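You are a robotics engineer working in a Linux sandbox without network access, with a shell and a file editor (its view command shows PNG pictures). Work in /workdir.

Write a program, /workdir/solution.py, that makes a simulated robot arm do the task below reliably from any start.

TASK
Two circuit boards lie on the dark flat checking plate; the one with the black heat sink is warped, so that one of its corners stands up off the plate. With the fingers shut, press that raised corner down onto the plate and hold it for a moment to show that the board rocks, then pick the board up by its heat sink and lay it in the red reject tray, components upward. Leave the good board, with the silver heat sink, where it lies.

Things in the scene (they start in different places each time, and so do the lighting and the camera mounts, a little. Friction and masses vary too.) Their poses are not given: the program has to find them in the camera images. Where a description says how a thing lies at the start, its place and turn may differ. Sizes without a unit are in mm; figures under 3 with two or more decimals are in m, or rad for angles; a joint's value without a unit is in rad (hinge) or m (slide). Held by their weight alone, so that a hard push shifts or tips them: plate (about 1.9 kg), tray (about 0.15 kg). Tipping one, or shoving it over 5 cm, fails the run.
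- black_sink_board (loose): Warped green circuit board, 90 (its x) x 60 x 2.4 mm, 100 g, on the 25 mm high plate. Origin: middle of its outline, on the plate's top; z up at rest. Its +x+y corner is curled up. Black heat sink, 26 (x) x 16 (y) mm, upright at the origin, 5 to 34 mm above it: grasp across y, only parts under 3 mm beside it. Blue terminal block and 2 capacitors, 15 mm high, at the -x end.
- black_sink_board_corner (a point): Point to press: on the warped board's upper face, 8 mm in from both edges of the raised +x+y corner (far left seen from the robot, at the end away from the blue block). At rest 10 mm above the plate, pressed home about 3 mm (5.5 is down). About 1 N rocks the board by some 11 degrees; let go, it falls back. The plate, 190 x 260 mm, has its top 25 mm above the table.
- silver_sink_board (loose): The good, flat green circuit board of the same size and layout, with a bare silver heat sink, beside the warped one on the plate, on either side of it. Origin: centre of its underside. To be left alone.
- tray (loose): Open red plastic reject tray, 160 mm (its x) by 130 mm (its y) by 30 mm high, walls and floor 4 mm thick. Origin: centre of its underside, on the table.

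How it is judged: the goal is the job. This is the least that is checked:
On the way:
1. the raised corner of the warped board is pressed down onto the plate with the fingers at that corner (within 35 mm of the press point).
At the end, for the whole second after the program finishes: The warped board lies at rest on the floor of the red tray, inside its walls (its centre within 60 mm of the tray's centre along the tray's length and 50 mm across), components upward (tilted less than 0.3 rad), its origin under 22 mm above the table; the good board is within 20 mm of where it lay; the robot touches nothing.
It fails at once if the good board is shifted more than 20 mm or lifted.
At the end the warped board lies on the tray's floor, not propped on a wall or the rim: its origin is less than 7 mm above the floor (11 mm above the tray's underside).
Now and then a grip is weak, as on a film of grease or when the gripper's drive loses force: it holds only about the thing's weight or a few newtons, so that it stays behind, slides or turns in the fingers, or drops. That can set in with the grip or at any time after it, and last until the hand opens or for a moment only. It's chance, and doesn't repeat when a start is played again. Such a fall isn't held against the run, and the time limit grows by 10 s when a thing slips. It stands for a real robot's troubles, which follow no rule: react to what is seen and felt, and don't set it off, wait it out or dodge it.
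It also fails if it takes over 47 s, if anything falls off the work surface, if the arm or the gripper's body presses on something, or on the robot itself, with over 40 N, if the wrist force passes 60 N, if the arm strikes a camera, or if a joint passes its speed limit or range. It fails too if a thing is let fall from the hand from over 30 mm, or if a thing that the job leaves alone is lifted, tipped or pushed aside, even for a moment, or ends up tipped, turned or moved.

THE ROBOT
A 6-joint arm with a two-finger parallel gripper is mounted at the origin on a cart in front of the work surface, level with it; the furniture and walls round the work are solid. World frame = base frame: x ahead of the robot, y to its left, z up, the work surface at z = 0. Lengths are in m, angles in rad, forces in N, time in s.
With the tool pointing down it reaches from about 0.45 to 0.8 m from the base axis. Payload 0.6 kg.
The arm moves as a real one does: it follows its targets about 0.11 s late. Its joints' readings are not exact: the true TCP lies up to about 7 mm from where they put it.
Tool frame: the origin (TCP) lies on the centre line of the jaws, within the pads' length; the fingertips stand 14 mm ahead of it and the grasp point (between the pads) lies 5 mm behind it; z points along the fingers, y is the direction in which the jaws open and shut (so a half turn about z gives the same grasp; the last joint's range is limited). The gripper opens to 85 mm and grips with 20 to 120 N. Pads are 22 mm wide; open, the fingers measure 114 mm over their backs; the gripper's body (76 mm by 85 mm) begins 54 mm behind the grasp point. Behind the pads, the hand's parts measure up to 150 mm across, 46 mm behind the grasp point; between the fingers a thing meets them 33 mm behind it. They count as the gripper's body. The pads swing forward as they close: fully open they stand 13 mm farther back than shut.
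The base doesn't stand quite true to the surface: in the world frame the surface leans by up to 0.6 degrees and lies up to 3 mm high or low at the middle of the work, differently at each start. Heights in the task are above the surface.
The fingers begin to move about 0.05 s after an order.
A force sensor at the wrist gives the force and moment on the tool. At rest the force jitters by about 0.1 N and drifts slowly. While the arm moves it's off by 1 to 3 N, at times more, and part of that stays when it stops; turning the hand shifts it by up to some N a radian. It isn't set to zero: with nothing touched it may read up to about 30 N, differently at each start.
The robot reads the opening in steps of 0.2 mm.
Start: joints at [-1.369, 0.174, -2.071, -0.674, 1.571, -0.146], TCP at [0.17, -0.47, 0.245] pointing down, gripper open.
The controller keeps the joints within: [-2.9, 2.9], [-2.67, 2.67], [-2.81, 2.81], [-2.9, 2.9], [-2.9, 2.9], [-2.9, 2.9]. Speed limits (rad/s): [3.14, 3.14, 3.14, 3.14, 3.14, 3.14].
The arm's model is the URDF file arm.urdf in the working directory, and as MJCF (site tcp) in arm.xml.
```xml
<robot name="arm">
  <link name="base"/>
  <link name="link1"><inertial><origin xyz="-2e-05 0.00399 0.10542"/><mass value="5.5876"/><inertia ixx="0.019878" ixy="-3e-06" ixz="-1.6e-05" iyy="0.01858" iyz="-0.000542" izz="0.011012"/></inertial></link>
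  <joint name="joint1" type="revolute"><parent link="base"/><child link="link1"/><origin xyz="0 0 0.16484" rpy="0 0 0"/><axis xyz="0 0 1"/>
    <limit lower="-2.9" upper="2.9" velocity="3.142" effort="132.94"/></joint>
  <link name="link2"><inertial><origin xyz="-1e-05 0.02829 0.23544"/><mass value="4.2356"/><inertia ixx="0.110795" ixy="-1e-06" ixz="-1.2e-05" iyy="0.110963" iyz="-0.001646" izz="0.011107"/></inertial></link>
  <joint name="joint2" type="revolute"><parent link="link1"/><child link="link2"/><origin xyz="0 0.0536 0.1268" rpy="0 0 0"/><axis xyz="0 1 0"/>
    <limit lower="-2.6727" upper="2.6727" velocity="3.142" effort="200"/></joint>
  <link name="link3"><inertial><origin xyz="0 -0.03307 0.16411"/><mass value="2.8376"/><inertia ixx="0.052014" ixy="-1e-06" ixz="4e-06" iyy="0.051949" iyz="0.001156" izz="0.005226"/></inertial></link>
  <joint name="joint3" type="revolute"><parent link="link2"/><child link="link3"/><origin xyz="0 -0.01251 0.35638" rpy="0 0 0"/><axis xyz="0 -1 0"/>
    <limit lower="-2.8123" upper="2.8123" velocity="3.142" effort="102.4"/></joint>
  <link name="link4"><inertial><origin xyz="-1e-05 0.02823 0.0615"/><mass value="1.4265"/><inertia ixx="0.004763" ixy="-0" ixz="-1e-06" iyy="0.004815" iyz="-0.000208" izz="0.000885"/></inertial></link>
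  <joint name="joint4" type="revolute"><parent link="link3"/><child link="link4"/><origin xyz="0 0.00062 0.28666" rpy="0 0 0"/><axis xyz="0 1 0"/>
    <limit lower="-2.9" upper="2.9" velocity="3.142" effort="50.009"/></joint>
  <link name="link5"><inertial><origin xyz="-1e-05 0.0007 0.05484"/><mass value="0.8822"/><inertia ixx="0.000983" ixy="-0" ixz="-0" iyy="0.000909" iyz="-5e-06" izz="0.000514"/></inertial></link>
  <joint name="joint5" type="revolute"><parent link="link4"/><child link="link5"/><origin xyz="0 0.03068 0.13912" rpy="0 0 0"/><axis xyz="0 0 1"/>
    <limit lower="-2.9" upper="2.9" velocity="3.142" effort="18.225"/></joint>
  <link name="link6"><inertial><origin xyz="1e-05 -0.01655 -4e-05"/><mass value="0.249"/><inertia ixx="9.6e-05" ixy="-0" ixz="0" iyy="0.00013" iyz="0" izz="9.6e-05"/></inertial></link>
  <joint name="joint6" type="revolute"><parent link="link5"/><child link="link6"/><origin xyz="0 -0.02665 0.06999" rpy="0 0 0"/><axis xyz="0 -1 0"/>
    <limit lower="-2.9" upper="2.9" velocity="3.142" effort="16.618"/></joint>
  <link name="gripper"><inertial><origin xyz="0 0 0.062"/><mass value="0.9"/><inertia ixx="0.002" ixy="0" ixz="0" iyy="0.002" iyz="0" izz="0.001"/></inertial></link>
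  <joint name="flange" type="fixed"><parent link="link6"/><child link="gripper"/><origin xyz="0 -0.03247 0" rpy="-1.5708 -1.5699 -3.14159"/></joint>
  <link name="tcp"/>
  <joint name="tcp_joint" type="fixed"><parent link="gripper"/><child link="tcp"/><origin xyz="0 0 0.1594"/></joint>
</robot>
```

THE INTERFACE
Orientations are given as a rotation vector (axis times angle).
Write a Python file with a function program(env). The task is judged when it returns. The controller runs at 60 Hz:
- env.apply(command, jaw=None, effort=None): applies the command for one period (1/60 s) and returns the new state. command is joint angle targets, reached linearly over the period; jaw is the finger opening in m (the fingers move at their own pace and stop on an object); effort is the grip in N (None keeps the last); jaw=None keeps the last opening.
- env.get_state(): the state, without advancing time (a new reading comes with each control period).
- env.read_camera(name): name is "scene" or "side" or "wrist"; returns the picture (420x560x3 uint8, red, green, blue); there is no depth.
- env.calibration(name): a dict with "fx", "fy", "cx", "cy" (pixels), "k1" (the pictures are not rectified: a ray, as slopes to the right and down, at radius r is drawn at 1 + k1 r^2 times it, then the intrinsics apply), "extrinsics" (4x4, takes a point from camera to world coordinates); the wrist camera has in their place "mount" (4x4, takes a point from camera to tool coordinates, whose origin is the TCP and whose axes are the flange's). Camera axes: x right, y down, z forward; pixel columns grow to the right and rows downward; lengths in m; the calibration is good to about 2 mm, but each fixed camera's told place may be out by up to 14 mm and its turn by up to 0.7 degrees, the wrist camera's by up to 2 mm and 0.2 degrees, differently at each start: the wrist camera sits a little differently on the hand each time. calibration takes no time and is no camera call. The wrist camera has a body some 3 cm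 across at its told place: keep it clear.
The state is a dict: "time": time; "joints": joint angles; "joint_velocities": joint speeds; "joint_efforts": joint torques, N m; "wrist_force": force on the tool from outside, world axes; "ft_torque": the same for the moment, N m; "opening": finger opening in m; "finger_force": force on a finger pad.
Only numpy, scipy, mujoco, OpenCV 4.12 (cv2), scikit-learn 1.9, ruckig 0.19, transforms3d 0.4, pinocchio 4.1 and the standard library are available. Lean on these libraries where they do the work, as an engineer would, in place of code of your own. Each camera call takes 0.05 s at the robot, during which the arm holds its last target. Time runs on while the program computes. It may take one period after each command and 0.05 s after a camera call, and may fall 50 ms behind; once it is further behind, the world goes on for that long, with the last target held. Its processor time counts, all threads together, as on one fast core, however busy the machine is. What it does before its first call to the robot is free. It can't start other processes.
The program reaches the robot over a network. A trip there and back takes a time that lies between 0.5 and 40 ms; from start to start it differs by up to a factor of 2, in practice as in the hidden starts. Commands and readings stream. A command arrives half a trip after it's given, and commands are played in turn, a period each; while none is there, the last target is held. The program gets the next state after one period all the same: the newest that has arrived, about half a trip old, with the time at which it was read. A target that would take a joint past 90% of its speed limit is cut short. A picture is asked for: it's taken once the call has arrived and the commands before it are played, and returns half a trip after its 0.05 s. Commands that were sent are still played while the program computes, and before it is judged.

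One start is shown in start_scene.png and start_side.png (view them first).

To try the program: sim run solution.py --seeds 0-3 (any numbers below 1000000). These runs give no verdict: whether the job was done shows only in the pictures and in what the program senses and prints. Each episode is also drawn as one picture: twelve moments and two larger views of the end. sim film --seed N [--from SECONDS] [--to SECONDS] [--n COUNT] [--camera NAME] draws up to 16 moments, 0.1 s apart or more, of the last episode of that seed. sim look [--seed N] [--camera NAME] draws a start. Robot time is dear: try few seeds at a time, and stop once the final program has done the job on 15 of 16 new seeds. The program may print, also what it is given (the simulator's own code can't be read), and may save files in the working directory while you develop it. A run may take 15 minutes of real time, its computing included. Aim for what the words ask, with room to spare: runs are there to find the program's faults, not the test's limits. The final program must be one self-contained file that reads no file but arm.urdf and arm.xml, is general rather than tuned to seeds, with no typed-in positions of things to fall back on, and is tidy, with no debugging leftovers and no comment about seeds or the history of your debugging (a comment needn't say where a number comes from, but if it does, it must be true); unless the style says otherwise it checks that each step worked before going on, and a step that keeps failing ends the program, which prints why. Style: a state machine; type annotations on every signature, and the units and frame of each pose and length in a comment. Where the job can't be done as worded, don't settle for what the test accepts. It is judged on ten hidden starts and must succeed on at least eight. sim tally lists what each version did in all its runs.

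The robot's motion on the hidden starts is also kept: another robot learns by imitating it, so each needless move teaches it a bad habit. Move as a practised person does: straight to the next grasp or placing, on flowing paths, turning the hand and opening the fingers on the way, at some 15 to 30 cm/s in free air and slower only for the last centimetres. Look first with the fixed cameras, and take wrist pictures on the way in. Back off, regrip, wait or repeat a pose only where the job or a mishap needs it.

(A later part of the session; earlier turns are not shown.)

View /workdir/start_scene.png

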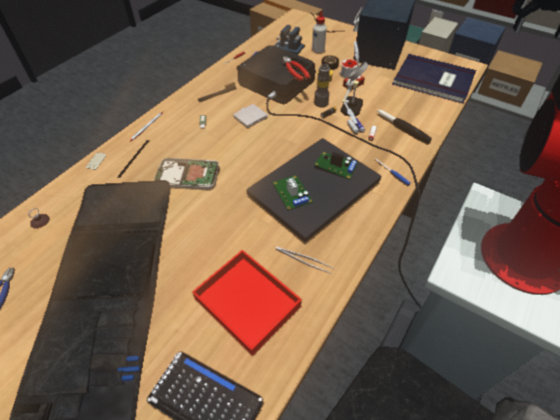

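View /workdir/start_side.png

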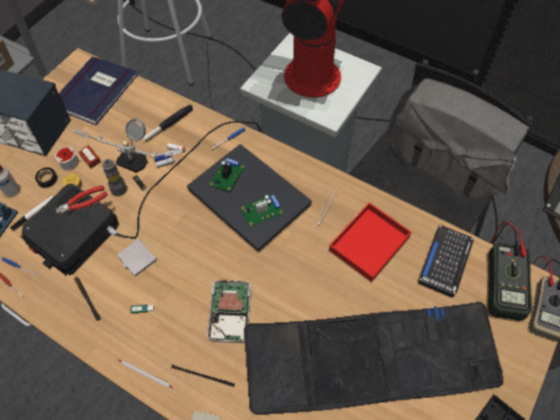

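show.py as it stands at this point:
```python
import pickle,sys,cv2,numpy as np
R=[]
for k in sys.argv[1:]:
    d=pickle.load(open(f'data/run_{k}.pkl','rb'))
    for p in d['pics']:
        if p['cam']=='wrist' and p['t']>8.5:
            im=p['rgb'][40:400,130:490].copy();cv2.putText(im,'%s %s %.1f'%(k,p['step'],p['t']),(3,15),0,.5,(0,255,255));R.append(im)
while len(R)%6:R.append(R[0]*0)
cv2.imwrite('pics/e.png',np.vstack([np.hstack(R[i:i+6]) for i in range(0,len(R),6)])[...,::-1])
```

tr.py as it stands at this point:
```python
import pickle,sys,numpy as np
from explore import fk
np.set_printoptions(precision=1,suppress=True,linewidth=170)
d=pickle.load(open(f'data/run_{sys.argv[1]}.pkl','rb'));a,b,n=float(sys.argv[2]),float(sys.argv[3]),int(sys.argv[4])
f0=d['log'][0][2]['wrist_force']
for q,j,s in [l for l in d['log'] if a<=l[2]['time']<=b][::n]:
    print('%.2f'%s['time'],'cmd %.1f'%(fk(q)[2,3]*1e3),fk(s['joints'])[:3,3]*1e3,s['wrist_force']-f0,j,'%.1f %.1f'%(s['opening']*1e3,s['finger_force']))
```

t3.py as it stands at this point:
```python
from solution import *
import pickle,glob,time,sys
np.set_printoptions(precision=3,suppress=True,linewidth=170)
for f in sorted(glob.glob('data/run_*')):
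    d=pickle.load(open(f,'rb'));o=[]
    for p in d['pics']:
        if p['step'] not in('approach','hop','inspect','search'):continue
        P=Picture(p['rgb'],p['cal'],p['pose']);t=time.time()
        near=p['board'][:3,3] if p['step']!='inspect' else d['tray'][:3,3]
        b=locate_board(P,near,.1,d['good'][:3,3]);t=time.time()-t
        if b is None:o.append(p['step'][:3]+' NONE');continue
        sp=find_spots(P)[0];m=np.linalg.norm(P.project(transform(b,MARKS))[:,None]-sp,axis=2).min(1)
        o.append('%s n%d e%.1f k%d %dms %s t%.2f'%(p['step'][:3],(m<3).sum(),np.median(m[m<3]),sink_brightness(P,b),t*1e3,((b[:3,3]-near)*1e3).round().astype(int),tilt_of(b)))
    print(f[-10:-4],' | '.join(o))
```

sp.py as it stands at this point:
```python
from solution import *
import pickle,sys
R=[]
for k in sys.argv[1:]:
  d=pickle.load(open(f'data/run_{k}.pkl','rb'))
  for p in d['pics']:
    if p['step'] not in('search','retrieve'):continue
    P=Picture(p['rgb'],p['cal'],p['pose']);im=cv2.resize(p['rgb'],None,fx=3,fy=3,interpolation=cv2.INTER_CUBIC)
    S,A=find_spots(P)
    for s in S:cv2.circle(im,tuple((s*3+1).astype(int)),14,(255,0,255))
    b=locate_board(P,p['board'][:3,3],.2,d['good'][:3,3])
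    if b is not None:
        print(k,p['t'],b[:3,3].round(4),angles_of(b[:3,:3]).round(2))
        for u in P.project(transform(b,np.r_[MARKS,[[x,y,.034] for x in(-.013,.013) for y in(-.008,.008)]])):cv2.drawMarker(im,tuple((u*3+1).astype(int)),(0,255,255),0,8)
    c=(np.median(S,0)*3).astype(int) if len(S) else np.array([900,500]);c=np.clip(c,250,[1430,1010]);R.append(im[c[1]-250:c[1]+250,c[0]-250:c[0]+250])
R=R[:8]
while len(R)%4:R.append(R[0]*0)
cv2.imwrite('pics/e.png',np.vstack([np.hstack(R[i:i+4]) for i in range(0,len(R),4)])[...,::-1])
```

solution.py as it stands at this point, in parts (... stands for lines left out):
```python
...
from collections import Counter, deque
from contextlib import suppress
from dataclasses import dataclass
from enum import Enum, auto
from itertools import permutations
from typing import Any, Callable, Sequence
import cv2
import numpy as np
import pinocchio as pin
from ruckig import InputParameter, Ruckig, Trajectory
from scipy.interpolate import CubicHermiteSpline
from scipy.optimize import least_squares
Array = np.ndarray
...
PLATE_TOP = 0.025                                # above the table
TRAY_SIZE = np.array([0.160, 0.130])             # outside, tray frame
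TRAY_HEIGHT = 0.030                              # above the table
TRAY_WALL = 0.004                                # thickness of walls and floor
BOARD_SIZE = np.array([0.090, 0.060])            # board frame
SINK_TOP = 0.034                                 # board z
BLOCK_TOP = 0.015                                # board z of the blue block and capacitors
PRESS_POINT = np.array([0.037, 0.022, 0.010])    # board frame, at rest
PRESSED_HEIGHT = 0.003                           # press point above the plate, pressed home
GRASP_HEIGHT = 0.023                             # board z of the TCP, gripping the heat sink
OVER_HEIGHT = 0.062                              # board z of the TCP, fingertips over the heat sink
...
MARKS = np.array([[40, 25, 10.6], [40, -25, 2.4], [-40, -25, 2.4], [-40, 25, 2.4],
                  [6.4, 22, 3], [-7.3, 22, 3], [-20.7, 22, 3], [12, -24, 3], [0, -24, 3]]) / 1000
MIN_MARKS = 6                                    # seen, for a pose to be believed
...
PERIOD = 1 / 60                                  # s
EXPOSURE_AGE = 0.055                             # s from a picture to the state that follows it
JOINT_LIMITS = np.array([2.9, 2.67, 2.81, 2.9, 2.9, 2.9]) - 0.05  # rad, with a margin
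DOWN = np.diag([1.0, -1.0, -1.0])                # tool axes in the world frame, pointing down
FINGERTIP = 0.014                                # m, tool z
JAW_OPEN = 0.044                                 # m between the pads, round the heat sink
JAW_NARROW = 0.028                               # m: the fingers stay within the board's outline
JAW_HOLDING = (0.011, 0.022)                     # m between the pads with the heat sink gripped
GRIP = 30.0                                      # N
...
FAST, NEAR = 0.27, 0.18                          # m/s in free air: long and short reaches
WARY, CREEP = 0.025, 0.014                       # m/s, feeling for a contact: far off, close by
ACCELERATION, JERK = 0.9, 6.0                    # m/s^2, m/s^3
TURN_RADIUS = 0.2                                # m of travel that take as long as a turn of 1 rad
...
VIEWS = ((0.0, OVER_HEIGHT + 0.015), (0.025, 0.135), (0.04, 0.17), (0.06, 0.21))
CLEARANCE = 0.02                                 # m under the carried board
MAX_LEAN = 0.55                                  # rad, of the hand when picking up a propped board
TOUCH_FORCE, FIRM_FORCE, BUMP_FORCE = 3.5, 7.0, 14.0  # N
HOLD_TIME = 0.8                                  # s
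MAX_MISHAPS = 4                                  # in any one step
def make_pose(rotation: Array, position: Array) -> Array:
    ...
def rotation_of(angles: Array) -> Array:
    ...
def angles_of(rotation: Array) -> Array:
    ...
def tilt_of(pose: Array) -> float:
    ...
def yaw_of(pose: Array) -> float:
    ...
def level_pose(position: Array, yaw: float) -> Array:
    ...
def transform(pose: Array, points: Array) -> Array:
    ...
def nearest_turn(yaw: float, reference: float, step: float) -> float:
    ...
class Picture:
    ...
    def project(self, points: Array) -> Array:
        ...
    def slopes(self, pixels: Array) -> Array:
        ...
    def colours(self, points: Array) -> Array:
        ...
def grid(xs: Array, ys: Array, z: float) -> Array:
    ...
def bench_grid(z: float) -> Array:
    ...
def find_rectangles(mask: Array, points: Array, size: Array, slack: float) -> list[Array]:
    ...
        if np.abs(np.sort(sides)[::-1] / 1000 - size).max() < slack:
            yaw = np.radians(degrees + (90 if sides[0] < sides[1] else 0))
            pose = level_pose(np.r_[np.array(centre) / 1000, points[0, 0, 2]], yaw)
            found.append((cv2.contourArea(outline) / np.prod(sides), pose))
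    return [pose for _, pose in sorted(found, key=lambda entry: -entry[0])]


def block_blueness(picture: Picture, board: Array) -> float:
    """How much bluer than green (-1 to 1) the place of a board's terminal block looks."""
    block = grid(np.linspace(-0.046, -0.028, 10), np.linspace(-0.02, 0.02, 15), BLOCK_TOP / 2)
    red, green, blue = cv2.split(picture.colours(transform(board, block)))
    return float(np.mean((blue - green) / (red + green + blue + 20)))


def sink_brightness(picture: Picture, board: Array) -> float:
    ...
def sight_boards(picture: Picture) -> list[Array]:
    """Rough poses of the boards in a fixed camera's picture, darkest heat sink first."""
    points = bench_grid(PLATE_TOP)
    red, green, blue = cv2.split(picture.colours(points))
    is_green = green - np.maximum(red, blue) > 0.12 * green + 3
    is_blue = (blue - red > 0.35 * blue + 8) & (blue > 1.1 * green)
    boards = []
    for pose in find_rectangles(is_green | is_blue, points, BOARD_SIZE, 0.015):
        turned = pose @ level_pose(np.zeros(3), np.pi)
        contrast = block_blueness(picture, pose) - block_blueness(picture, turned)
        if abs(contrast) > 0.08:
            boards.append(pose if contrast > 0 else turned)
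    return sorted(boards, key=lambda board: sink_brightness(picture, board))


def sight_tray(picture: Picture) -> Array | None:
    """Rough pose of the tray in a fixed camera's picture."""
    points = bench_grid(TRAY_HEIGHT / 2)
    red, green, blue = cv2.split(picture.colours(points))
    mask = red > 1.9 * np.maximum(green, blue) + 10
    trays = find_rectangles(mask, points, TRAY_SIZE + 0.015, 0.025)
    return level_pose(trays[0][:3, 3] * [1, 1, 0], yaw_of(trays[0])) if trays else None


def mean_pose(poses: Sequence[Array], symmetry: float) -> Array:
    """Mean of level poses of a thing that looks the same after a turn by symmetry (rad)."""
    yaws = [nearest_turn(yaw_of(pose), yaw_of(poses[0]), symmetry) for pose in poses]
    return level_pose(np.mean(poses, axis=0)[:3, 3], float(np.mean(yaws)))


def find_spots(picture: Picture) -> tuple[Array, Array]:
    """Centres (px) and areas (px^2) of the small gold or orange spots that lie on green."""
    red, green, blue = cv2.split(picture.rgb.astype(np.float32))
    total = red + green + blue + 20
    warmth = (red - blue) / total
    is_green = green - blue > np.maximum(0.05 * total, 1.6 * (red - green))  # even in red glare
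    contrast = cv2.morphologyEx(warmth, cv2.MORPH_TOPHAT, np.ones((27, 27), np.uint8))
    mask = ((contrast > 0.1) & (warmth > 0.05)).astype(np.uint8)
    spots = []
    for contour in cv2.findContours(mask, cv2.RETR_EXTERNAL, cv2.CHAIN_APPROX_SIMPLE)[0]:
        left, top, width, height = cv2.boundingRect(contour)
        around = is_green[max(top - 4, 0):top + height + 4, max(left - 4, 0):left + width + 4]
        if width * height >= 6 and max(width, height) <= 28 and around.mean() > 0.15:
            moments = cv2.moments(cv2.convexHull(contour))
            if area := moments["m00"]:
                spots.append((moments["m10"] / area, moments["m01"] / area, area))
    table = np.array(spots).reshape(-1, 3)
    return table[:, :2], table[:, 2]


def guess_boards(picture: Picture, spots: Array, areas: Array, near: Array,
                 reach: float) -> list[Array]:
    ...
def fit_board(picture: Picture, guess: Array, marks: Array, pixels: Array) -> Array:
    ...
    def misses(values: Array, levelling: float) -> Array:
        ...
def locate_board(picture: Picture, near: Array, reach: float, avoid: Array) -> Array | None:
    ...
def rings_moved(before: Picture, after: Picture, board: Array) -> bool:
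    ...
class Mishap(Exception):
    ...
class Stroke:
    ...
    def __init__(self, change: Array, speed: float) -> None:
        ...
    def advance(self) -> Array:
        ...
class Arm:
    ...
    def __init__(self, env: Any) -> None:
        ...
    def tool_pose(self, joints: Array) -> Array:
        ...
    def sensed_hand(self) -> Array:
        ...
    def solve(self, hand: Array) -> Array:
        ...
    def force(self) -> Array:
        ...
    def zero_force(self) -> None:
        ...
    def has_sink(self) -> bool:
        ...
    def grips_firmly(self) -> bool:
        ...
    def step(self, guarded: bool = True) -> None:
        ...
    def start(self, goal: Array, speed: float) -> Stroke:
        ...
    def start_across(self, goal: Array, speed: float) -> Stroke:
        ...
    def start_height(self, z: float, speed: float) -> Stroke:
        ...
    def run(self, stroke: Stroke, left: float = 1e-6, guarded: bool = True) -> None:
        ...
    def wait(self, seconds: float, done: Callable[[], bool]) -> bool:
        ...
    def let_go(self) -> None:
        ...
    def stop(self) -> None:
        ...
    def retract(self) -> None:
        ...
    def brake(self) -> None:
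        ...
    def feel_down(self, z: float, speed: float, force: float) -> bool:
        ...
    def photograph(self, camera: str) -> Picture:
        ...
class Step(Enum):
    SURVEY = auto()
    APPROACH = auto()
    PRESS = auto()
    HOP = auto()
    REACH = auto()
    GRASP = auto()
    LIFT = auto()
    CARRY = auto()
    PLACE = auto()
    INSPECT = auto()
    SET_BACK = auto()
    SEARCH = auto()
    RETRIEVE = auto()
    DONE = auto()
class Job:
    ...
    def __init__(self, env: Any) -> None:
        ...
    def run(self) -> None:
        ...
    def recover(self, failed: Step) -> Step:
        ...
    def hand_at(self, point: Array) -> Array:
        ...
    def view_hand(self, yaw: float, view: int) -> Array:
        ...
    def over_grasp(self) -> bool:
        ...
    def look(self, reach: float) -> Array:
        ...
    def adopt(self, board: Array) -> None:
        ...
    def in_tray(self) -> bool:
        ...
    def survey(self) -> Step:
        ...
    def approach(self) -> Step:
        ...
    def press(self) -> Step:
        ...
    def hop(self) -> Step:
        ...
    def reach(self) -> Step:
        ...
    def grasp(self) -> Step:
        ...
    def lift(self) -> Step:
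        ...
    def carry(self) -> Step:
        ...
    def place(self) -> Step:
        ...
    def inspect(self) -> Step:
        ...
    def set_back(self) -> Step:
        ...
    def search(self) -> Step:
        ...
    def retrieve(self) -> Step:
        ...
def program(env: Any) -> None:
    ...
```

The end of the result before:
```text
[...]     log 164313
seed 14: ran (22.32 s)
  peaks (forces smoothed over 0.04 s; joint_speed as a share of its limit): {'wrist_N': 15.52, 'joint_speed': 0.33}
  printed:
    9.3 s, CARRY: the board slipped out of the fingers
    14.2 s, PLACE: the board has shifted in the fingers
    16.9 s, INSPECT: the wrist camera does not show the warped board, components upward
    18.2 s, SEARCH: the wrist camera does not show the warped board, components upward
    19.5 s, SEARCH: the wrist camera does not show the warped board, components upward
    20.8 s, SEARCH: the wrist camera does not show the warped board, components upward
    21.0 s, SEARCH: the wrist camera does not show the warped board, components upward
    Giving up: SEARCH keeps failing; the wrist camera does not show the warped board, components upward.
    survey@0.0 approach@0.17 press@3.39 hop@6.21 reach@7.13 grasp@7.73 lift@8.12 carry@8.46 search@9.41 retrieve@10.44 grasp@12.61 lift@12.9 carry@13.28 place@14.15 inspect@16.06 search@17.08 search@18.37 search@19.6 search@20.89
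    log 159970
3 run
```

```bash
cd /workdir; python show.py 170090 164313 159970; python tr.py 170090 7.7 9.5 4; python tr.py 159970 12.3 16.3 6
```

View /workdir/pics/e.png

```text
7.70 cmd 54.7 [477.9  36.6  55. ] [ 0.  -0.2 -0. ] 0.0 18.1 0.0
7.85 cmd 54.7 [478.3  36.8  55.3] [-1.1  0.6  2.8] 0.0 15.4 33.2
7.92 cmd 55.7 [478.3  36.6  55.4] [-1.2 -0.2  2.6] 0.0 15.4 32.9
7.98 cmd 59.3 [478.3  36.6  55.3] [-0.3 -0.6  1.1] 0.0 15.8 14.1
8.05 cmd 63.8 [477.6  36.6  55.5] [ 0.  -0.4 -1.1] 0.0 15.8 7.1
8.12 cmd 65.0 [477.1  36.8  58.3] [-1.  -0.1 -1.3] 0.0 15.8 6.2
8.18 cmd 64.7 [478.5  36.8  63.3] [ 0.1  0.1 -0. ] 0.0 15.8 5.2
8.25 cmd 63.3 [478.9  36.8  65.5] [0.2 0.6 0.1] 0.0 15.8 4.7
8.32 cmd 61.6 [478.6  36.9  65.3] [-0.1  0.4  0.4] 0.0 15.8 4.9
8.38 cmd 59.9 [478.4  36.8  64.2] [0.2 0.1 0.6] 0.0 15.8 6.2
8.45 cmd 58.3 [478.1  36.8  62.3] [0.1 0.6 0.6] 0.0 15.8 6.7
8.52 cmd 56.6 [477.9  36.7  60.3] [-0.  -0.2  0.3] 0.0 15.8 7.2
8.58 cmd 55.1 [477.7  36.7  58.4] [-0.3 -0.5  0.6] 0.0 15.8 7.6
8.65 cmd 54.7 [477.6  36.7  56.6] [-0.1 -0.4  0.8] 0.0 15.8 8.1
8.72 cmd 56.6 [477.3  36.6  55. ] [ 0.1 -0.5  0.4] 0.044 15.8 8.6
8.78 cmd 56.6 [476.8  36.9  54.8] [-1.  -0.2 -0.2] 0.044 21.8 0.0
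8.85 cmd 56.6 [477.5  36.8  55.9] [ 0.1 -0.1  0.2] 0.044 31.6 0.0
8.92 cmd 55.8 [477.4  36.9  56.1] [-0.7 -0.2  0.1] 0.044 41.5 0.0
8.98 cmd 54.8 [477.5  36.8  56.1] [-0.4 -0.1  0.2] 0.044 44.1 0.0
9.05 cmd 54.7 [477.5  36.9  55.9] [-0.1  0.5  0.2] 0.0 44.1 0.0
9.12 cmd 54.7 [477.4  36.8  55.1] [-0.2 -0.2 -0. ] 0.0 44.1 0.0
9.18 cmd 54.7 [477.4  36.9  54.7] [ 0.1  0.  -0. ] 0.0 35.7 0.0
9.25 cmd 54.7 [477.6  36.8  54.8] [-0.3 -0.2  0.2] 0.0 25.7 0.0
9.32 cmd 54.7 [477.7  36.9  54.8] [-0.6  3.4  3.1] 0.0 15.8 11.5
9.47 cmd 54.8 [478.   36.8  55.1] [-1.4  0.6  2.9] 0.0 15.4 33.5
12.31 cmd 52.4 [489.6 315.4  58.7] [0.1 0.2 0.4] 0.028 28.1 0.0
12.41 cmd 47.9 [490.3 313.2  54.4] [-0.3 -0.2  0.3] 0.028 28.1 0.0
12.51 cmd 44.1 [490.9 311.   49.9] [ 0.4 -0.3  0.3] 0.028 28.1 0.0
12.61 cmd 43.3 [492.6 309.7  47.6] [-4.  -0.8 10.5] 0.028 28.1 3.9
12.71 cmd 43.3 [493.3 308.3  45.4] [ 1.6 -0.4  1.4] 0.0 27.5 0.1
12.81 cmd 43.3 [491.1 307.6  42.7] [-0.  -0.5 -0.2] 0.0 15.4 34.9
13.00 cmd 44.3 [491.4 307.4  42.8] [-0.3  1.1  0.3] 0.0 15.4 34.9
13.10 cmd 51.1 [491.3 307.4  42.9] [ 0.2  1.1 -0.5] 0.0 15.4 34.9
13.20 cmd 64.1 [490.5 306.5  45.7] [ 0.2  0.1 -2. ] 0.0 15.4 34.8
13.30 cmd 77.6 [490.9 306.9  56.9] [ 0.1 -0.4 -1.5] 0.0 15.4 34.8
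13.40 cmd 85.7 [491.8 307.4  72. ] [-0.4 -0.7 -0.8] 0.0 15.4 34.8
13.50 cmd 87.3 [492.  308.1  83.4] [ 0.1 -0.9  0.1] 0.0 15.4 34.8
13.60 cmd 87.3 [490.  313.3  87.7] [ 1.  -0.4  0. ] 0.0 15.4 34.8
13.70 cmd 87.3 [483.7 324.   87. ] [ 0.2 -1.3 -1.6] 0.0 15.4 34.8
13.80 cmd 87.3 [475.5 341.6  87.2] [ 0.9 -1.1 -1. ] 0.0 15.4 34.8
13.90 cmd 85.7 [466.1 361.4  87.5] [ 0.7  0.2 -0.7] 0.0 15.4 34.7
14.00 cmd 78.8 [458.8 377.7  88. ] [ 0.4  0.5 -0.3] 0.0 15.4 34.7
14.10 cmd 70.2 [454.8 387.2  84.2] [ 0.3  0.8 -0.7] 0.0 15.4 34.7
14.29 cmd 65.5 [451.5 390.1  68.2] [ 0.3 -0.  -2.2] 0.0 15.4 34.7
14.39 cmd 63.1 [452.1 390.8  67.2] [ 0.5  0.4 -0.5] 0.0 15.4 34.7
14.49 cmd 60.6 [452.1 390.8  65. ] [-0.3 -0.1 -1. ] 0.0 15.4 34.7
14.59 cmd 58.1 [451.9 390.7  62.1] [-0.  -0.3 -1.3] 0.0 15.4 34.7
14.69 cmd 55.6 [451.7 390.6  59.3] [-0.1 -0.4 -0.7] 0.0 15.4 34.7
14.79 cmd 53.1 [451.6 390.5  56.6] [-0.1  0.1 -1.2] 0.0 15.4 34.7
14.89 cmd 50.6 [451.7 390.6  54.2] [ 0.2 -0.1 -0.9] 0.0 15.4 34.7
14.99 cmd 48.1 [451.8 390.6  51.7] [-0.1 -0.1 -0.4] 0.0 15.4 34.7
15.09 cmd 45.6 [451.8 390.7  49.2] [ 0.5 -0.2 -0.6] 0.0 15.4 34.7
15.19 cmd 43.1 [451.8 390.7  46.7] [-0.   0.1 -0.9] 0.0 15.4 34.7
15.29 cmd 40.6 [451.8 390.7  44.2] [ 0.2  0.2 -1.1] 0.0 15.4 34.7
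15.39 cmd 38.1 [451.8 390.7  41.7] [ 0.1 -0.1 -1.2] 0.0 15.4 34.7
15.49 cmd 35.6 [451.9 390.7  39.2] [ 0.4 -0.5 -0.4] 0.0 15.4 34.7
15.59 cmd 33.1 [451.9 390.7  36.7] [ 0.3 -0.2 -0.4] 0.0 15.4 34.7
15.69 cmd 30.6 [451.9 390.7  34.3] [ 0.  -0.1 -1. ] 0.0 15.4 34.7
15.79 cmd 28.1 [451.9 390.7  31.8] [-0.4 -0.2 -0. ] 0.0 15.4 35.0
15.89 cmd 31.6 [453.4 391.7  31.6] [-3.5 -1.7 10.1] 0.044 15.4 36.5
15.99 cmd 31.6 [454.  392.3  31.2] [0.7 1.4 0.8] 0.044 17.7 0.0
16.09 cmd 31.6 [452.  390.9  30.4] [-0.2  0.1  0.1] 0.044 32.4 0.0
16.19 cmd 34.0 [452.7 391.1  32. ] [ 0.7 -0.3  0.3] 0.044 43.9 0.0
16.29 cmd 43.7 [451.6 390.6  31.9] [-0.1  0.2 -0.7] 0.044 44.1 0.0
```

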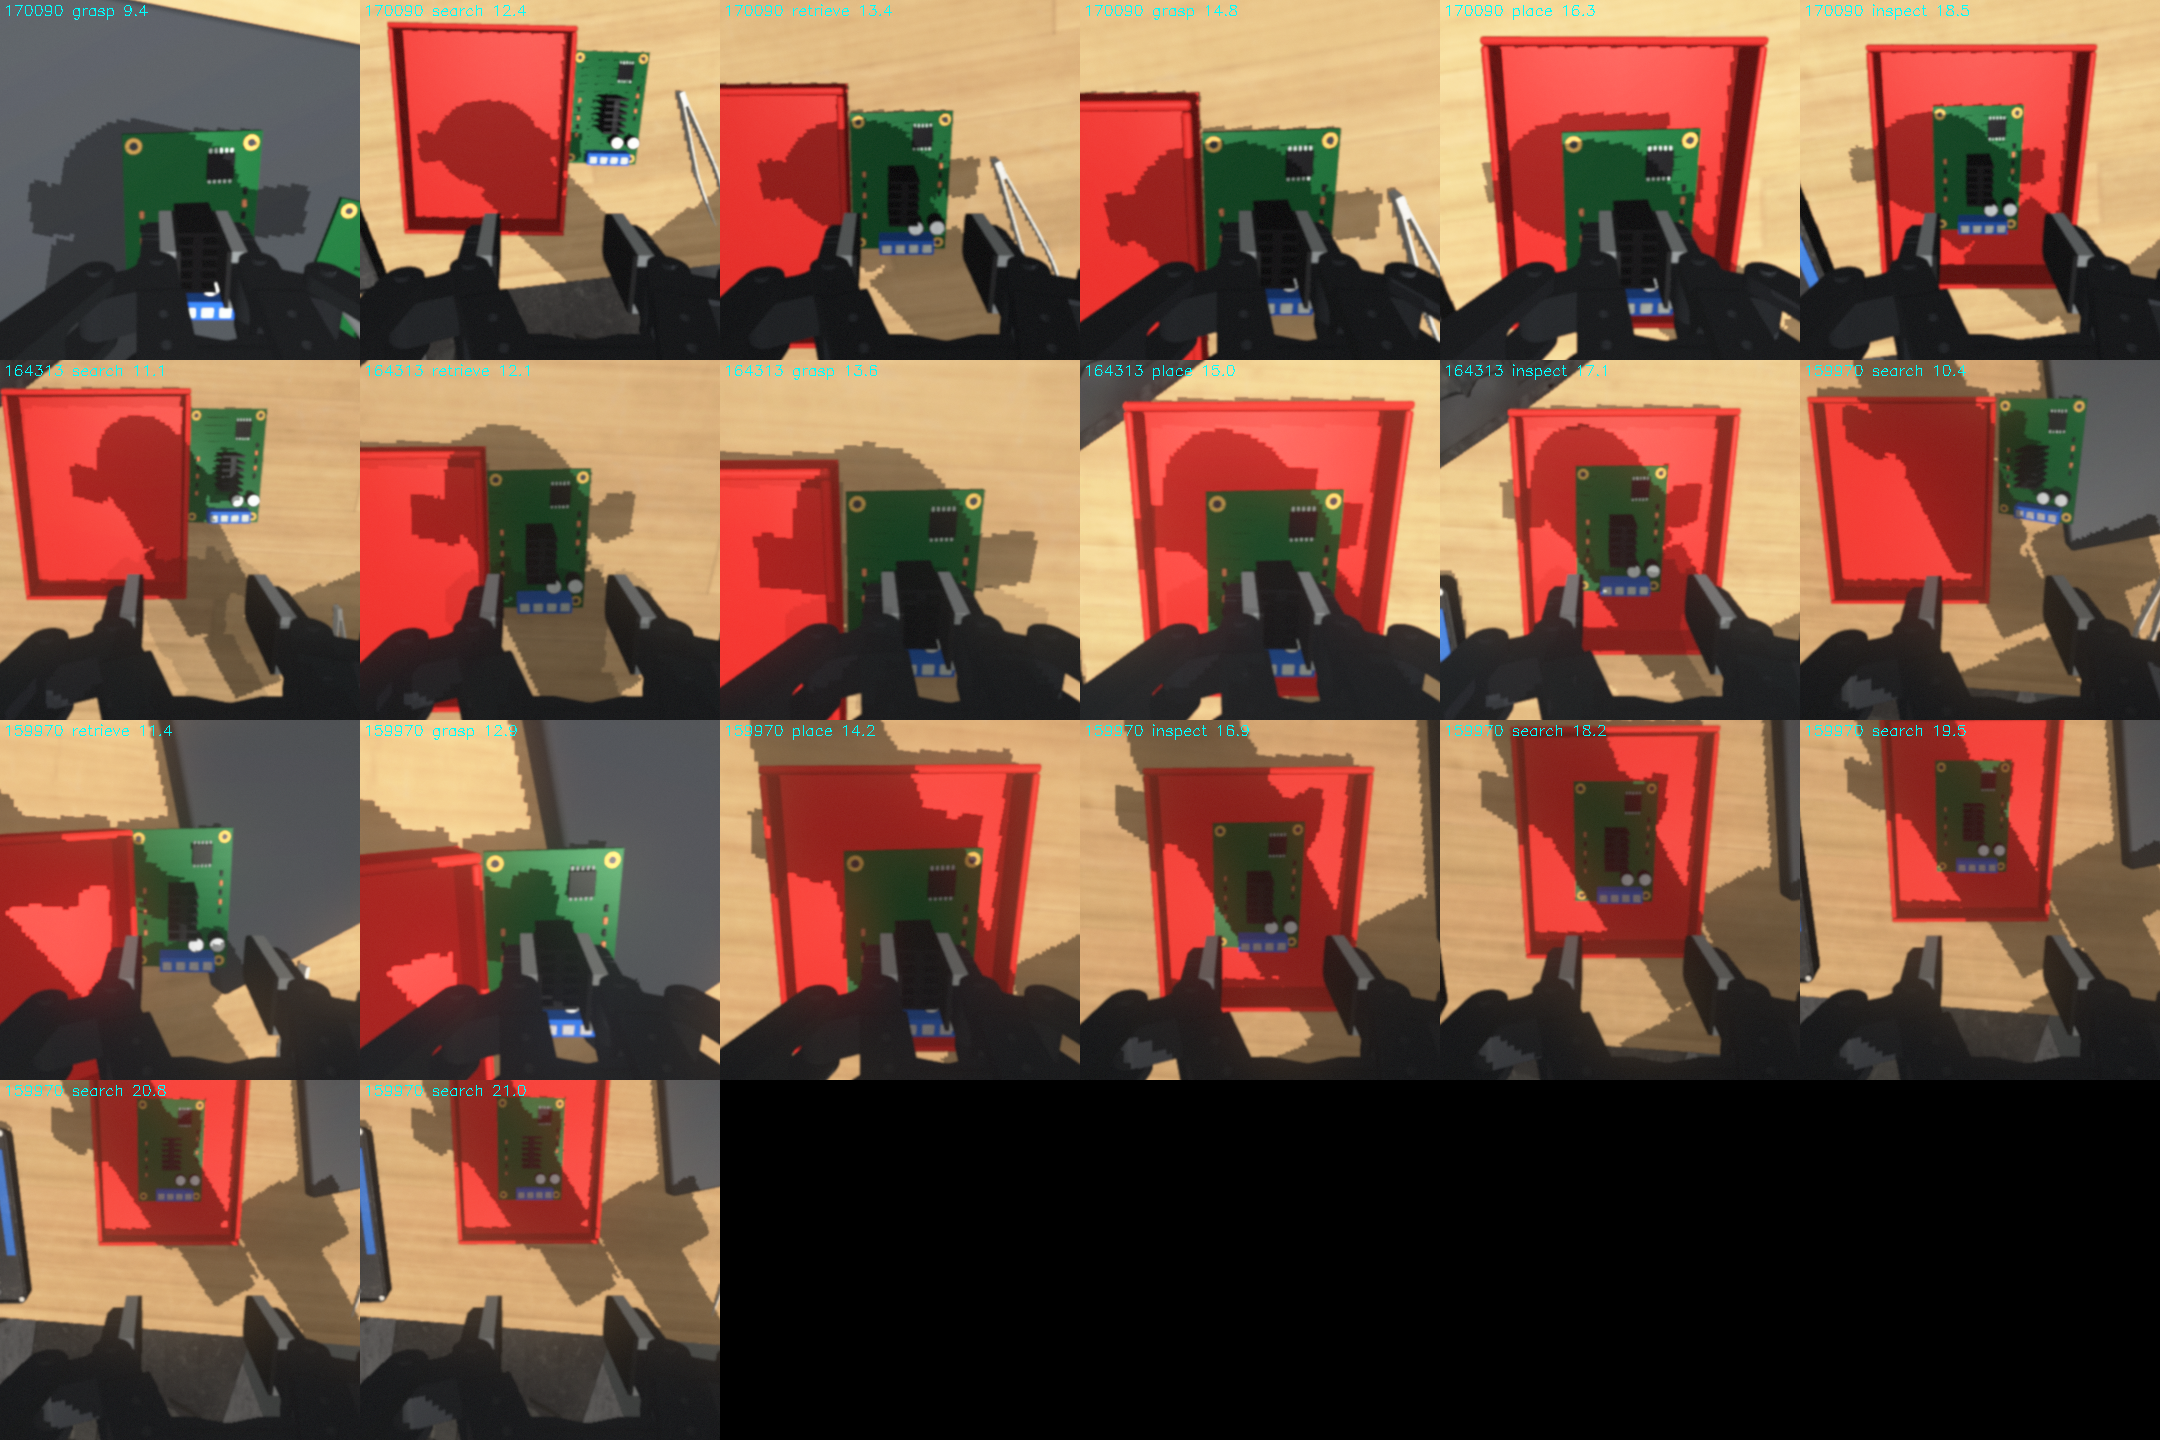

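```bash
cd /workdir; python - <<'E'
s=open('solution.py').read()
a='''    red, green, blue = cv2.split(picture.rgb.astype(np.float32))
    total'''
b='''    red, green, blue = cv2.split(picture.rgb.astype(np.float32))
    # Glare from the tray adds red to everything near it, which shows in the darkest pixels.
    darkest = cv2.erode(cv2.blur(picture.rgb, (3, 3)), np.ones((41, 41), np.uint8))
    glare = np.minimum(cv2.subtract(darkest[..., 0], darkest[..., 2]), 50)
    red = np.maximum(red - cv2.blur(glare.astype(np.float32), (15, 15)), 0)
    total'''
assert a in s
s=s.replace(a,b).replace("  # even in red glare","")
open('solution.py','w').write(s)
E
python t3.py; cat > t4.py <<'E'
from solution import *
import pickle,glob
for f in sorted(glob.glob('data/run_*')):
    d=pickle.load(open(f,'rb'));g=None;o=[]
    for p in d['pics']:
        P=Picture(p['rgb'],p['cal'],p['pose'])
        if p['step']=='grasp':g=(P,p['board'])
        if p['step']=='place':
            old,new=find_spots(g[0])[0],find_spots(P)[0];dr=g[0].project(transform(g[1],MARKS[:4]))
            r=old[np.linalg.norm(old[:,None]-dr,axis=-1).min(1)<12]
            o.append((np.linalg.norm(r[:,None]-new,axis=-1).min(1,initial=99).round(1),len(new)))
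    print(f[-10:-4],o)
E
python t4.py
```

```text
137325 app n9 e0.4 k55 69ms [18 -8  1] t0.00 | hop n9 e0.3 k24 36ms [-2 -2  1] t0.00 | sea n9 e0.5 k56 17ms [ 24  -5 -21] t0.00
140543 app n9 e0.2 k30 25ms [12 -8  6] t0.00 | hop n9 e0.5 k15 20ms [ 0  1 -1] t0.00 | ins n7 e0.3 k13 14ms [1 1 4] t0.00
142929 app n9 e0.3 k33 92ms [1 2 1] t0.00 | hop n9 e0.3 k37 50ms [-1  0  0] t0.00 | sea NONE | sea NONE | sea NONE | sea NONE
151089 app n9 e0.3 k45 43ms [  5 -12   5] t0.00 | hop n9 e0.2 k34 28ms [ 0  1 -1] t0.00 | sea n8 e0.4 k30 15ms [ -1 -59   4] t0.13 | ins n7 e0.2 k22 9ms [0 2 6] t0.00
151335 app n9 e0.5 k36 38ms [ -1 -25   2] t0.00 | ins n7 e0.1 k20 25ms [2 1 5] t0.00
151901 app n9 e0.3 k40 34ms [ 3 12  5] t0.00 | hop n9 e0.3 k21 21ms [ 0  0 -1] t0.00 | ins n7 e0.2 k18 15ms [1 0 4] t0.00
157936 app n9 e0.4 k25 22ms [ 2 -5  1] t0.00 | hop n9 e0.4 k29 40ms [-1  0  0] t0.00 | sea n9 e0.4 k25 27ms [ 1 -1  0] t0.00 | ins NONE
159878 app n9 e0.3 k48 30ms [12 -3  8] t0.00 | ins n7 e0.1 k19 18ms [1 0 4] t0.00
159970 app n9 e0.4 k41 31ms [ 1 -5  6] t0.00 | hop n9 e0.4 k43 27ms [ 0  1 -1] t0.00 | sea n9 e0.4 k32 20ms [ 23 -45  -7] t0.48 | ins n8 e0.5 k31 22ms [3 1 2] t0.00 | sea n8 e0.8 k31 15ms [ 3  0 -5] t0.13 | sea n9 e1.3 k34 18ms [ 4  1 -4] t0.00 | sea n6 e1.4 k50 8ms [ 3  3 10] t0.55 | sea n7 e0.4 k42 25ms [ 4  2 -1] t0.00
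164313 app n9 e0.3 k34 21ms [16  0  6] t0.00 | hop n9 e0.4 k32 18ms [ 0  1 -2] t0.00 | sea n9 e0.5 k53 16ms [ 16 -40 -25] t0.00 | ins n7 e0.2 k34 29ms [ 2 -1  6] t0.00
170090 app n9 e0.4 k33 26ms [7 1 8] t0.00 | hop n9 e0.4 k25 19ms [ 0  1 -2] t0.00 | sea n9 e0.5 k47 10ms [  3 -60 -29] t0.00 | ins n8 e0.4 k21 10ms [1 0 2] t0.00
170604 app n9 e0.3 k48 32ms [-1 -5  2] t0.00 | hop n9 e0.3 k24 25ms [ 0  1 -1] t0.00 | ins n8 e0.3 k20 11ms [1 0 6] t0.00
174459 app n9 e0.3 k41 23ms [6 3 6] t0.00 | hop n9 e0.2 k26 18ms [-1  0 -1] t0.00 | ins n7 e0.2 k25 19ms [1 0 4] t0.00
184395 app n9 e0.3 k29 25ms [ -5 -10   9] t0.00 | hop n9 e0.3 k26 43ms [ 0  1 -2] t0.00 | ins n8 e0.3 k24 14ms [ 1 -1  5] t0.00
184965 app n9 e0.4 k48 41ms [ 4 -3  5] t0.00 | ins n7 e0.2 k34 31ms [3 3 3] t0.00
137325 []
140543 [(array([0.1, 0.3]), 8)]
142929 []
151089 [(array([0.1, 0.1]), 12)]
151335 [(array([0.2, 0.4]), 14)]
151901 [(array([4.3, 8.1]), 15)]
157936 [(array([0.2, 0.2]), 11)]
159878 [(array([0. , 0.2]), 13)]
159970 [(array([0.5, 0.5]), 21)]
164313 [(array([0.1, 0.1]), 15)]
170090 [(array([0.1, 0.1]), 14)]
170604 [(array([0.2, 0.3]), 9)]
174459 [(array([0.3, 0.3]), 16)]
184395 [(array([0.1, 0.3]), 10)]
184965 [(array([1.5, 2.9]), 12)]
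```

```bash
cd /workdir; sed -i "s/('search','retrieve')/('inspect',)/" sp.py; python sp.py 157936 159970 184965 140543 151089 151335 174459 164313
```

View /workdir/pics/e.png

```text
159970 16.95 [0.4551 0.3912 0.0061] [-0.   -0.    0.09]
140543 11.9583 [0.3626 0.3032 0.0091] [ 0.   -0.    0.13]
151089 15.8667 [0.5012 0.4246 0.0096] [ 0.   -0.    0.14]
174459 11.9833 [0.399  0.346  0.0093] [-0.   -0.   -0.15]
164313 17.1 [0.5041 0.4197 0.0101] [0.   0.   0.05]
```

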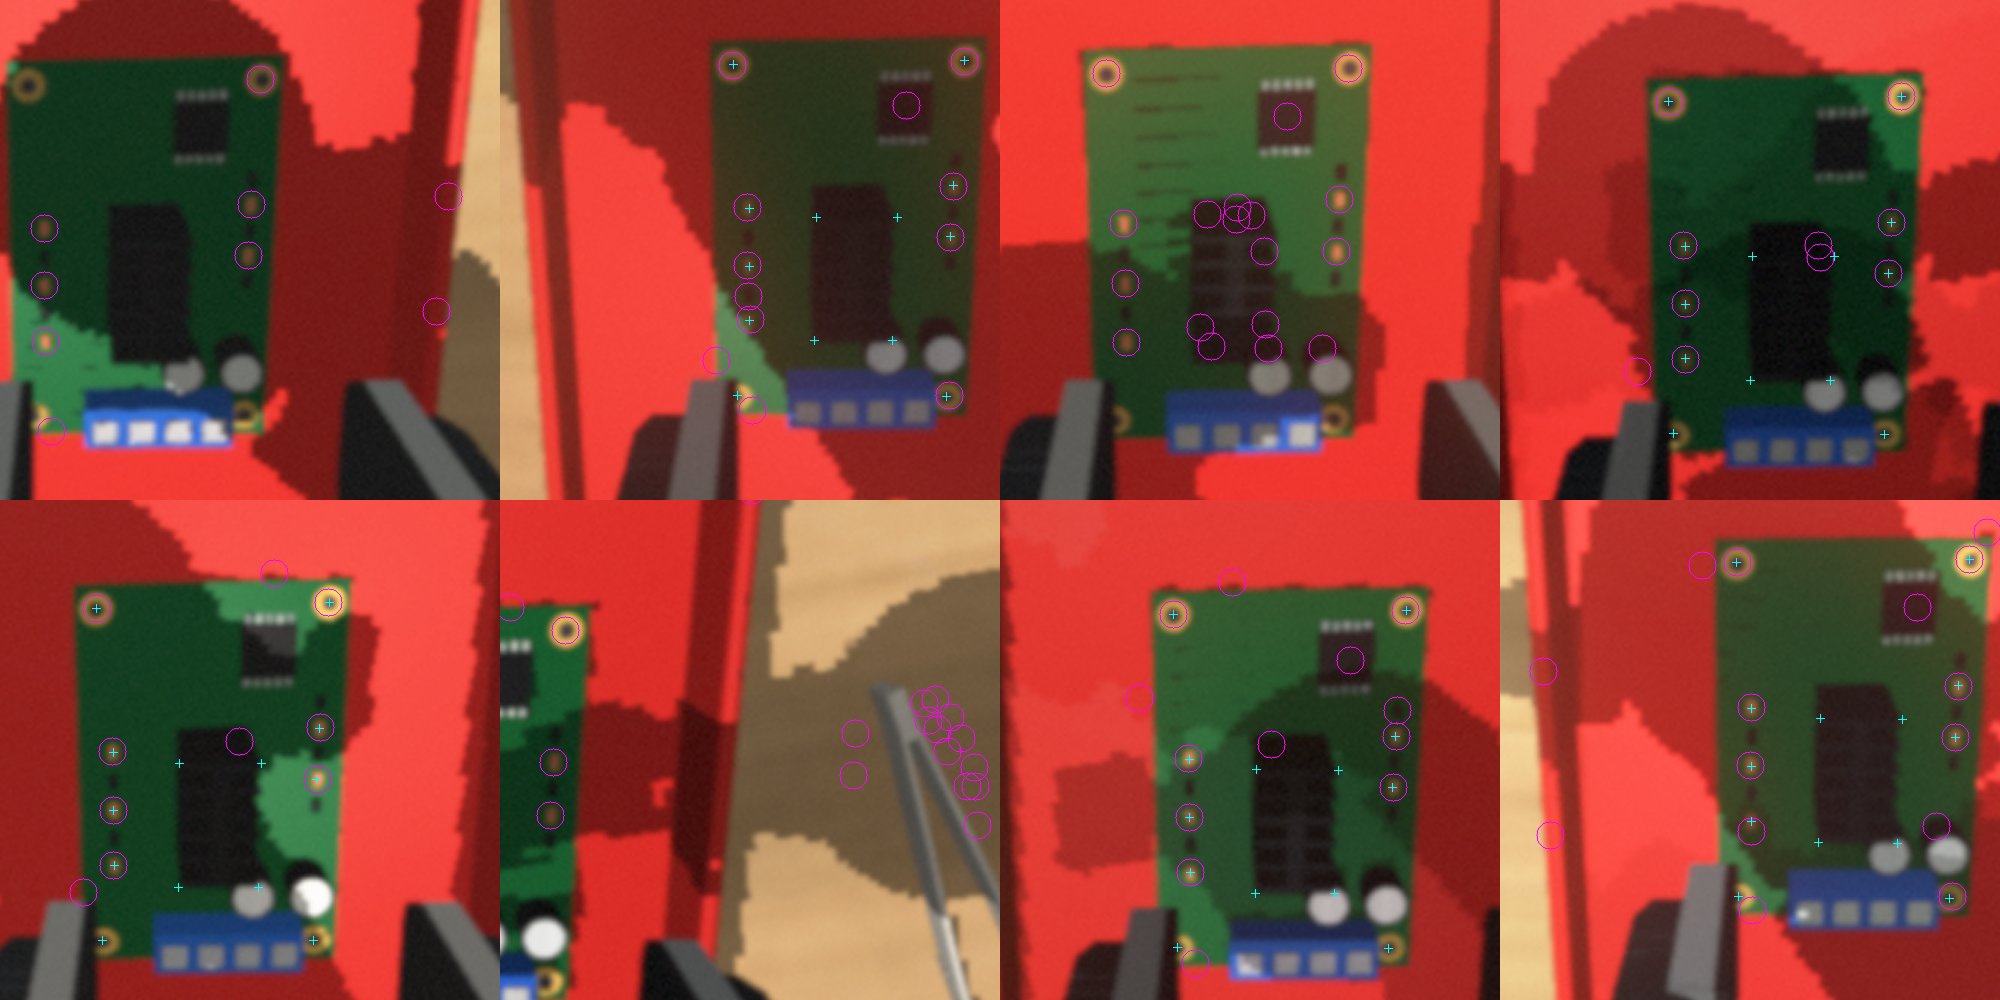

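```bash
cd /workdir; python - <<'E'
s=open('solution.py').read()
i=s.index('def find_spots');j=s.index('    spots = []',i)
s=s[:i]+'''def find_spots(picture: Picture) -> tuple[Array, Array]:
    """Centres (px) and areas (px^2) of the small gold or orange spots that lie on green."""
    red, green, blue = cv2.split(picture.rgb.astype(np.float32))
    tray = cv2.erode(is_red(picture.rgb).astype(np.uint8), np.ones((7, 7), np.uint8))
    off_tray = cv2.dilate(tray, np.ones((9, 9), np.uint8)) == 0
    # Glare from the tray adds red to everything near it, which shows in the darkest pixels.
    darkest = cv2.erode(cv2.blur(picture.rgb, (3, 3)), np.ones((41, 41), np.uint8))
    glare = np.minimum(cv2.subtract(darkest[..., 0], darkest[..., 2]), 50)
    red = np.maximum(red - cv2.blur(glare.astype(np.float32), (15, 15)), 0)
    total = red + green + blue + 20
    warmth = (red - blue) / total
    is_green = green - blue > np.maximum(0.05 * total, 1.6 * (red - green))
    contrast = cv2.morphologyEx(warmth, cv2.MORPH_TOPHAT, np.ones((27, 27), np.uint8))
    mask = ((contrast > 0.1) & (warmth > 0.05) & (red + green > 90) & off_tray).astype(np.uint8)
'''+s[j:]
a='''    red, green, blue = cv2.split(picture.colours(points))
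    mask = red > 1.9 * np.maximum(green, blue) + 10
    trays = find_rectangles(mask, points,'''
assert a in s
s=s.replace(a,"    trays = find_rectangles(is_red(picture.colours(points)), points,")
s=s.replace('def block_blueness','''def is_red(colours: Array) -> Array:
    """Mask of the tray's colour in an RGB image."""
    return colours[..., 0] > 1.9 * np.maximum(colours[..., 1], colours[..., 2]) + 10


def block_blueness''')
open('solution.py','w').write(s)
E
python t3.py; python t4.py; python sp.py 157936 159970 184965 140543 151089 151335 174459 164313
```

View /workdir/pics/e.png

```text
137325 app n9 e0.4 k55 73ms [18 -8  1] t0.00 | hop n9 e0.3 k24 38ms [-2 -2  1] t0.00 | sea n9 e0.5 k56 16ms [ 24  -5 -21] t0.00
140543 app n9 e0.2 k30 22ms [12 -8  6] t0.00 | hop n9 e0.4 k15 20ms [ 0  1 -1] t0.00 | ins n9 e0.6 k13 18ms [1 0 4] t0.00
142929 app n9 e0.3 k33 94ms [1 2 1] t0.00 | hop n9 e0.3 k37 54ms [-1  0  0] t0.00 | sea NONE | sea NONE | sea NONE | sea NONE
151089 app n9 e0.3 k45 45ms [  5 -12   5] t0.00 | hop n9 e0.2 k34 29ms [ 0  1 -1] t0.00 | sea n8 e0.4 k30 16ms [ -1 -59   4] t0.13 | ins n9 e0.5 k22 15ms [0 1 6] t0.00
151335 app n9 e0.5 k36 42ms [ -1 -25   2] t0.00 | ins n8 e0.4 k20 22ms [2 1 5] t0.00
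151901 app n9 e0.3 k40 40ms [ 3 12  5] t0.00 | hop n9 e0.3 k21 24ms [ 0  0 -1] t0.00 | ins n9 e0.3 k18 22ms [1 0 4] t0.00
157936 app n9 e0.4 k25 25ms [ 2 -5  1] t0.00 | hop n9 e0.4 k29 43ms [-1  0  0] t0.00 | sea n9 e0.4 k25 31ms [ 1 -1  0] t0.00 | ins n9 e0.4 k22 16ms [0 0 4] t0.00
159878 app n9 e0.3 k48 32ms [12 -3  8] t0.00 | ins n8 e0.2 k19 15ms [1 0 4] t0.00
159970 app n9 e0.4 k41 33ms [ 1 -5  6] t0.00 | hop n9 e0.4 k43 29ms [ 0  1 -1] t0.00 | sea n9 e0.4 k32 22ms [ 23 -45  -7] t0.48 | ins n8 e0.6 k31 19ms [3 0 2] t0.00 | sea n8 e0.8 k31 10ms [ 3  0 -5] t0.13 | sea n9 e0.8 k34 10ms [ 3  1 -6] t0.15 | sea n7 e0.9 k48 9ms [4 2 8] t0.49 | sea n7 e0.4 k42 13ms [ 4  2 -1] t0.00
164313 app n9 e0.3 k34 22ms [16  0  6] t0.00 | hop n9 e0.4 k32 21ms [ 0  1 -2] t0.00 | sea n9 e0.5 k53 16ms [ 16 -40 -25] t0.00 | ins n8 e0.4 k34 25ms [ 2 -1  5] t0.00
170090 app n9 e0.4 k33 27ms [7 1 8] t0.00 | hop n9 e0.4 k25 22ms [ 0  1 -2] t0.00 | sea n9 e0.5 k47 12ms [  3 -60 -29] t0.00 | ins n9 e0.7 k21 16ms [1 0 2] t0.00
170604 app n9 e0.3 k48 33ms [-1 -5  2] t0.00 | hop n9 e0.4 k24 26ms [ 0  1 -1] t0.00 | ins n9 e0.4 k20 16ms [1 0 6] t0.00
174459 app n9 e0.3 k41 25ms [6 3 6] t0.00 | hop n9 e0.2 k26 21ms [-1  0 -1] t0.00 | ins n9 e0.3 k25 16ms [1 0 4] t0.00
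184395 app n9 e0.3 k29 25ms [ -5 -10   9] t0.00 | hop n9 e0.4 k26 44ms [ 0  1 -2] t0.00 | ins n8 e0.3 k24 17ms [ 1 -1  5] t0.00
184965 app n9 e0.4 k48 39ms [ 4 -3  5] t0.00 | ins n9 e0.3 k34 21ms [3 2 3] t0.00
137325 []
140543 [(array([0.1, 0.3]), 4)]
142929 []
151089 [(array([0.1, 0.1]), 9)]
151335 [(array([0.2, 0.4]), 8)]
151901 [(array([4.3, 8.1]), 14)]
157936 [(array([0.2, 0.2]), 11)]
159878 [(array([0. , 0.2]), 7)]
159970 [(array([0.5, 0.5]), 12)]
164313 [(array([0.1, 0.1]), 10)]
170090 [(array([0.1, 0.1]), 15)]
170604 [(array([0.2, 0.3]), 9)]
174459 [(array([0.3, 0.3]), 10)]
184395 [(array([0.1, 0.3]), 7)]
184965 [(array([1.5, 2.9]), 10)]
157936 15.4417 [0.3887 0.3789 0.0053] [-0.   -0.   -0.13]
159970 16.95 [0.4551 0.3911 0.0064] [-0.   -0.    0.09]
140543 11.9583 [0.3625 0.3029 0.0087] [-0.   -0.    0.13]
151089 15.8667 [0.5012 0.4244 0.0094] [-0.   -0.    0.14]
174459 11.9833 [0.399  0.3459 0.0092] [-0.    0.   -0.15]
164313 17.1 [0.5041 0.4196 0.0098] [-0.    0.    0.05]
```

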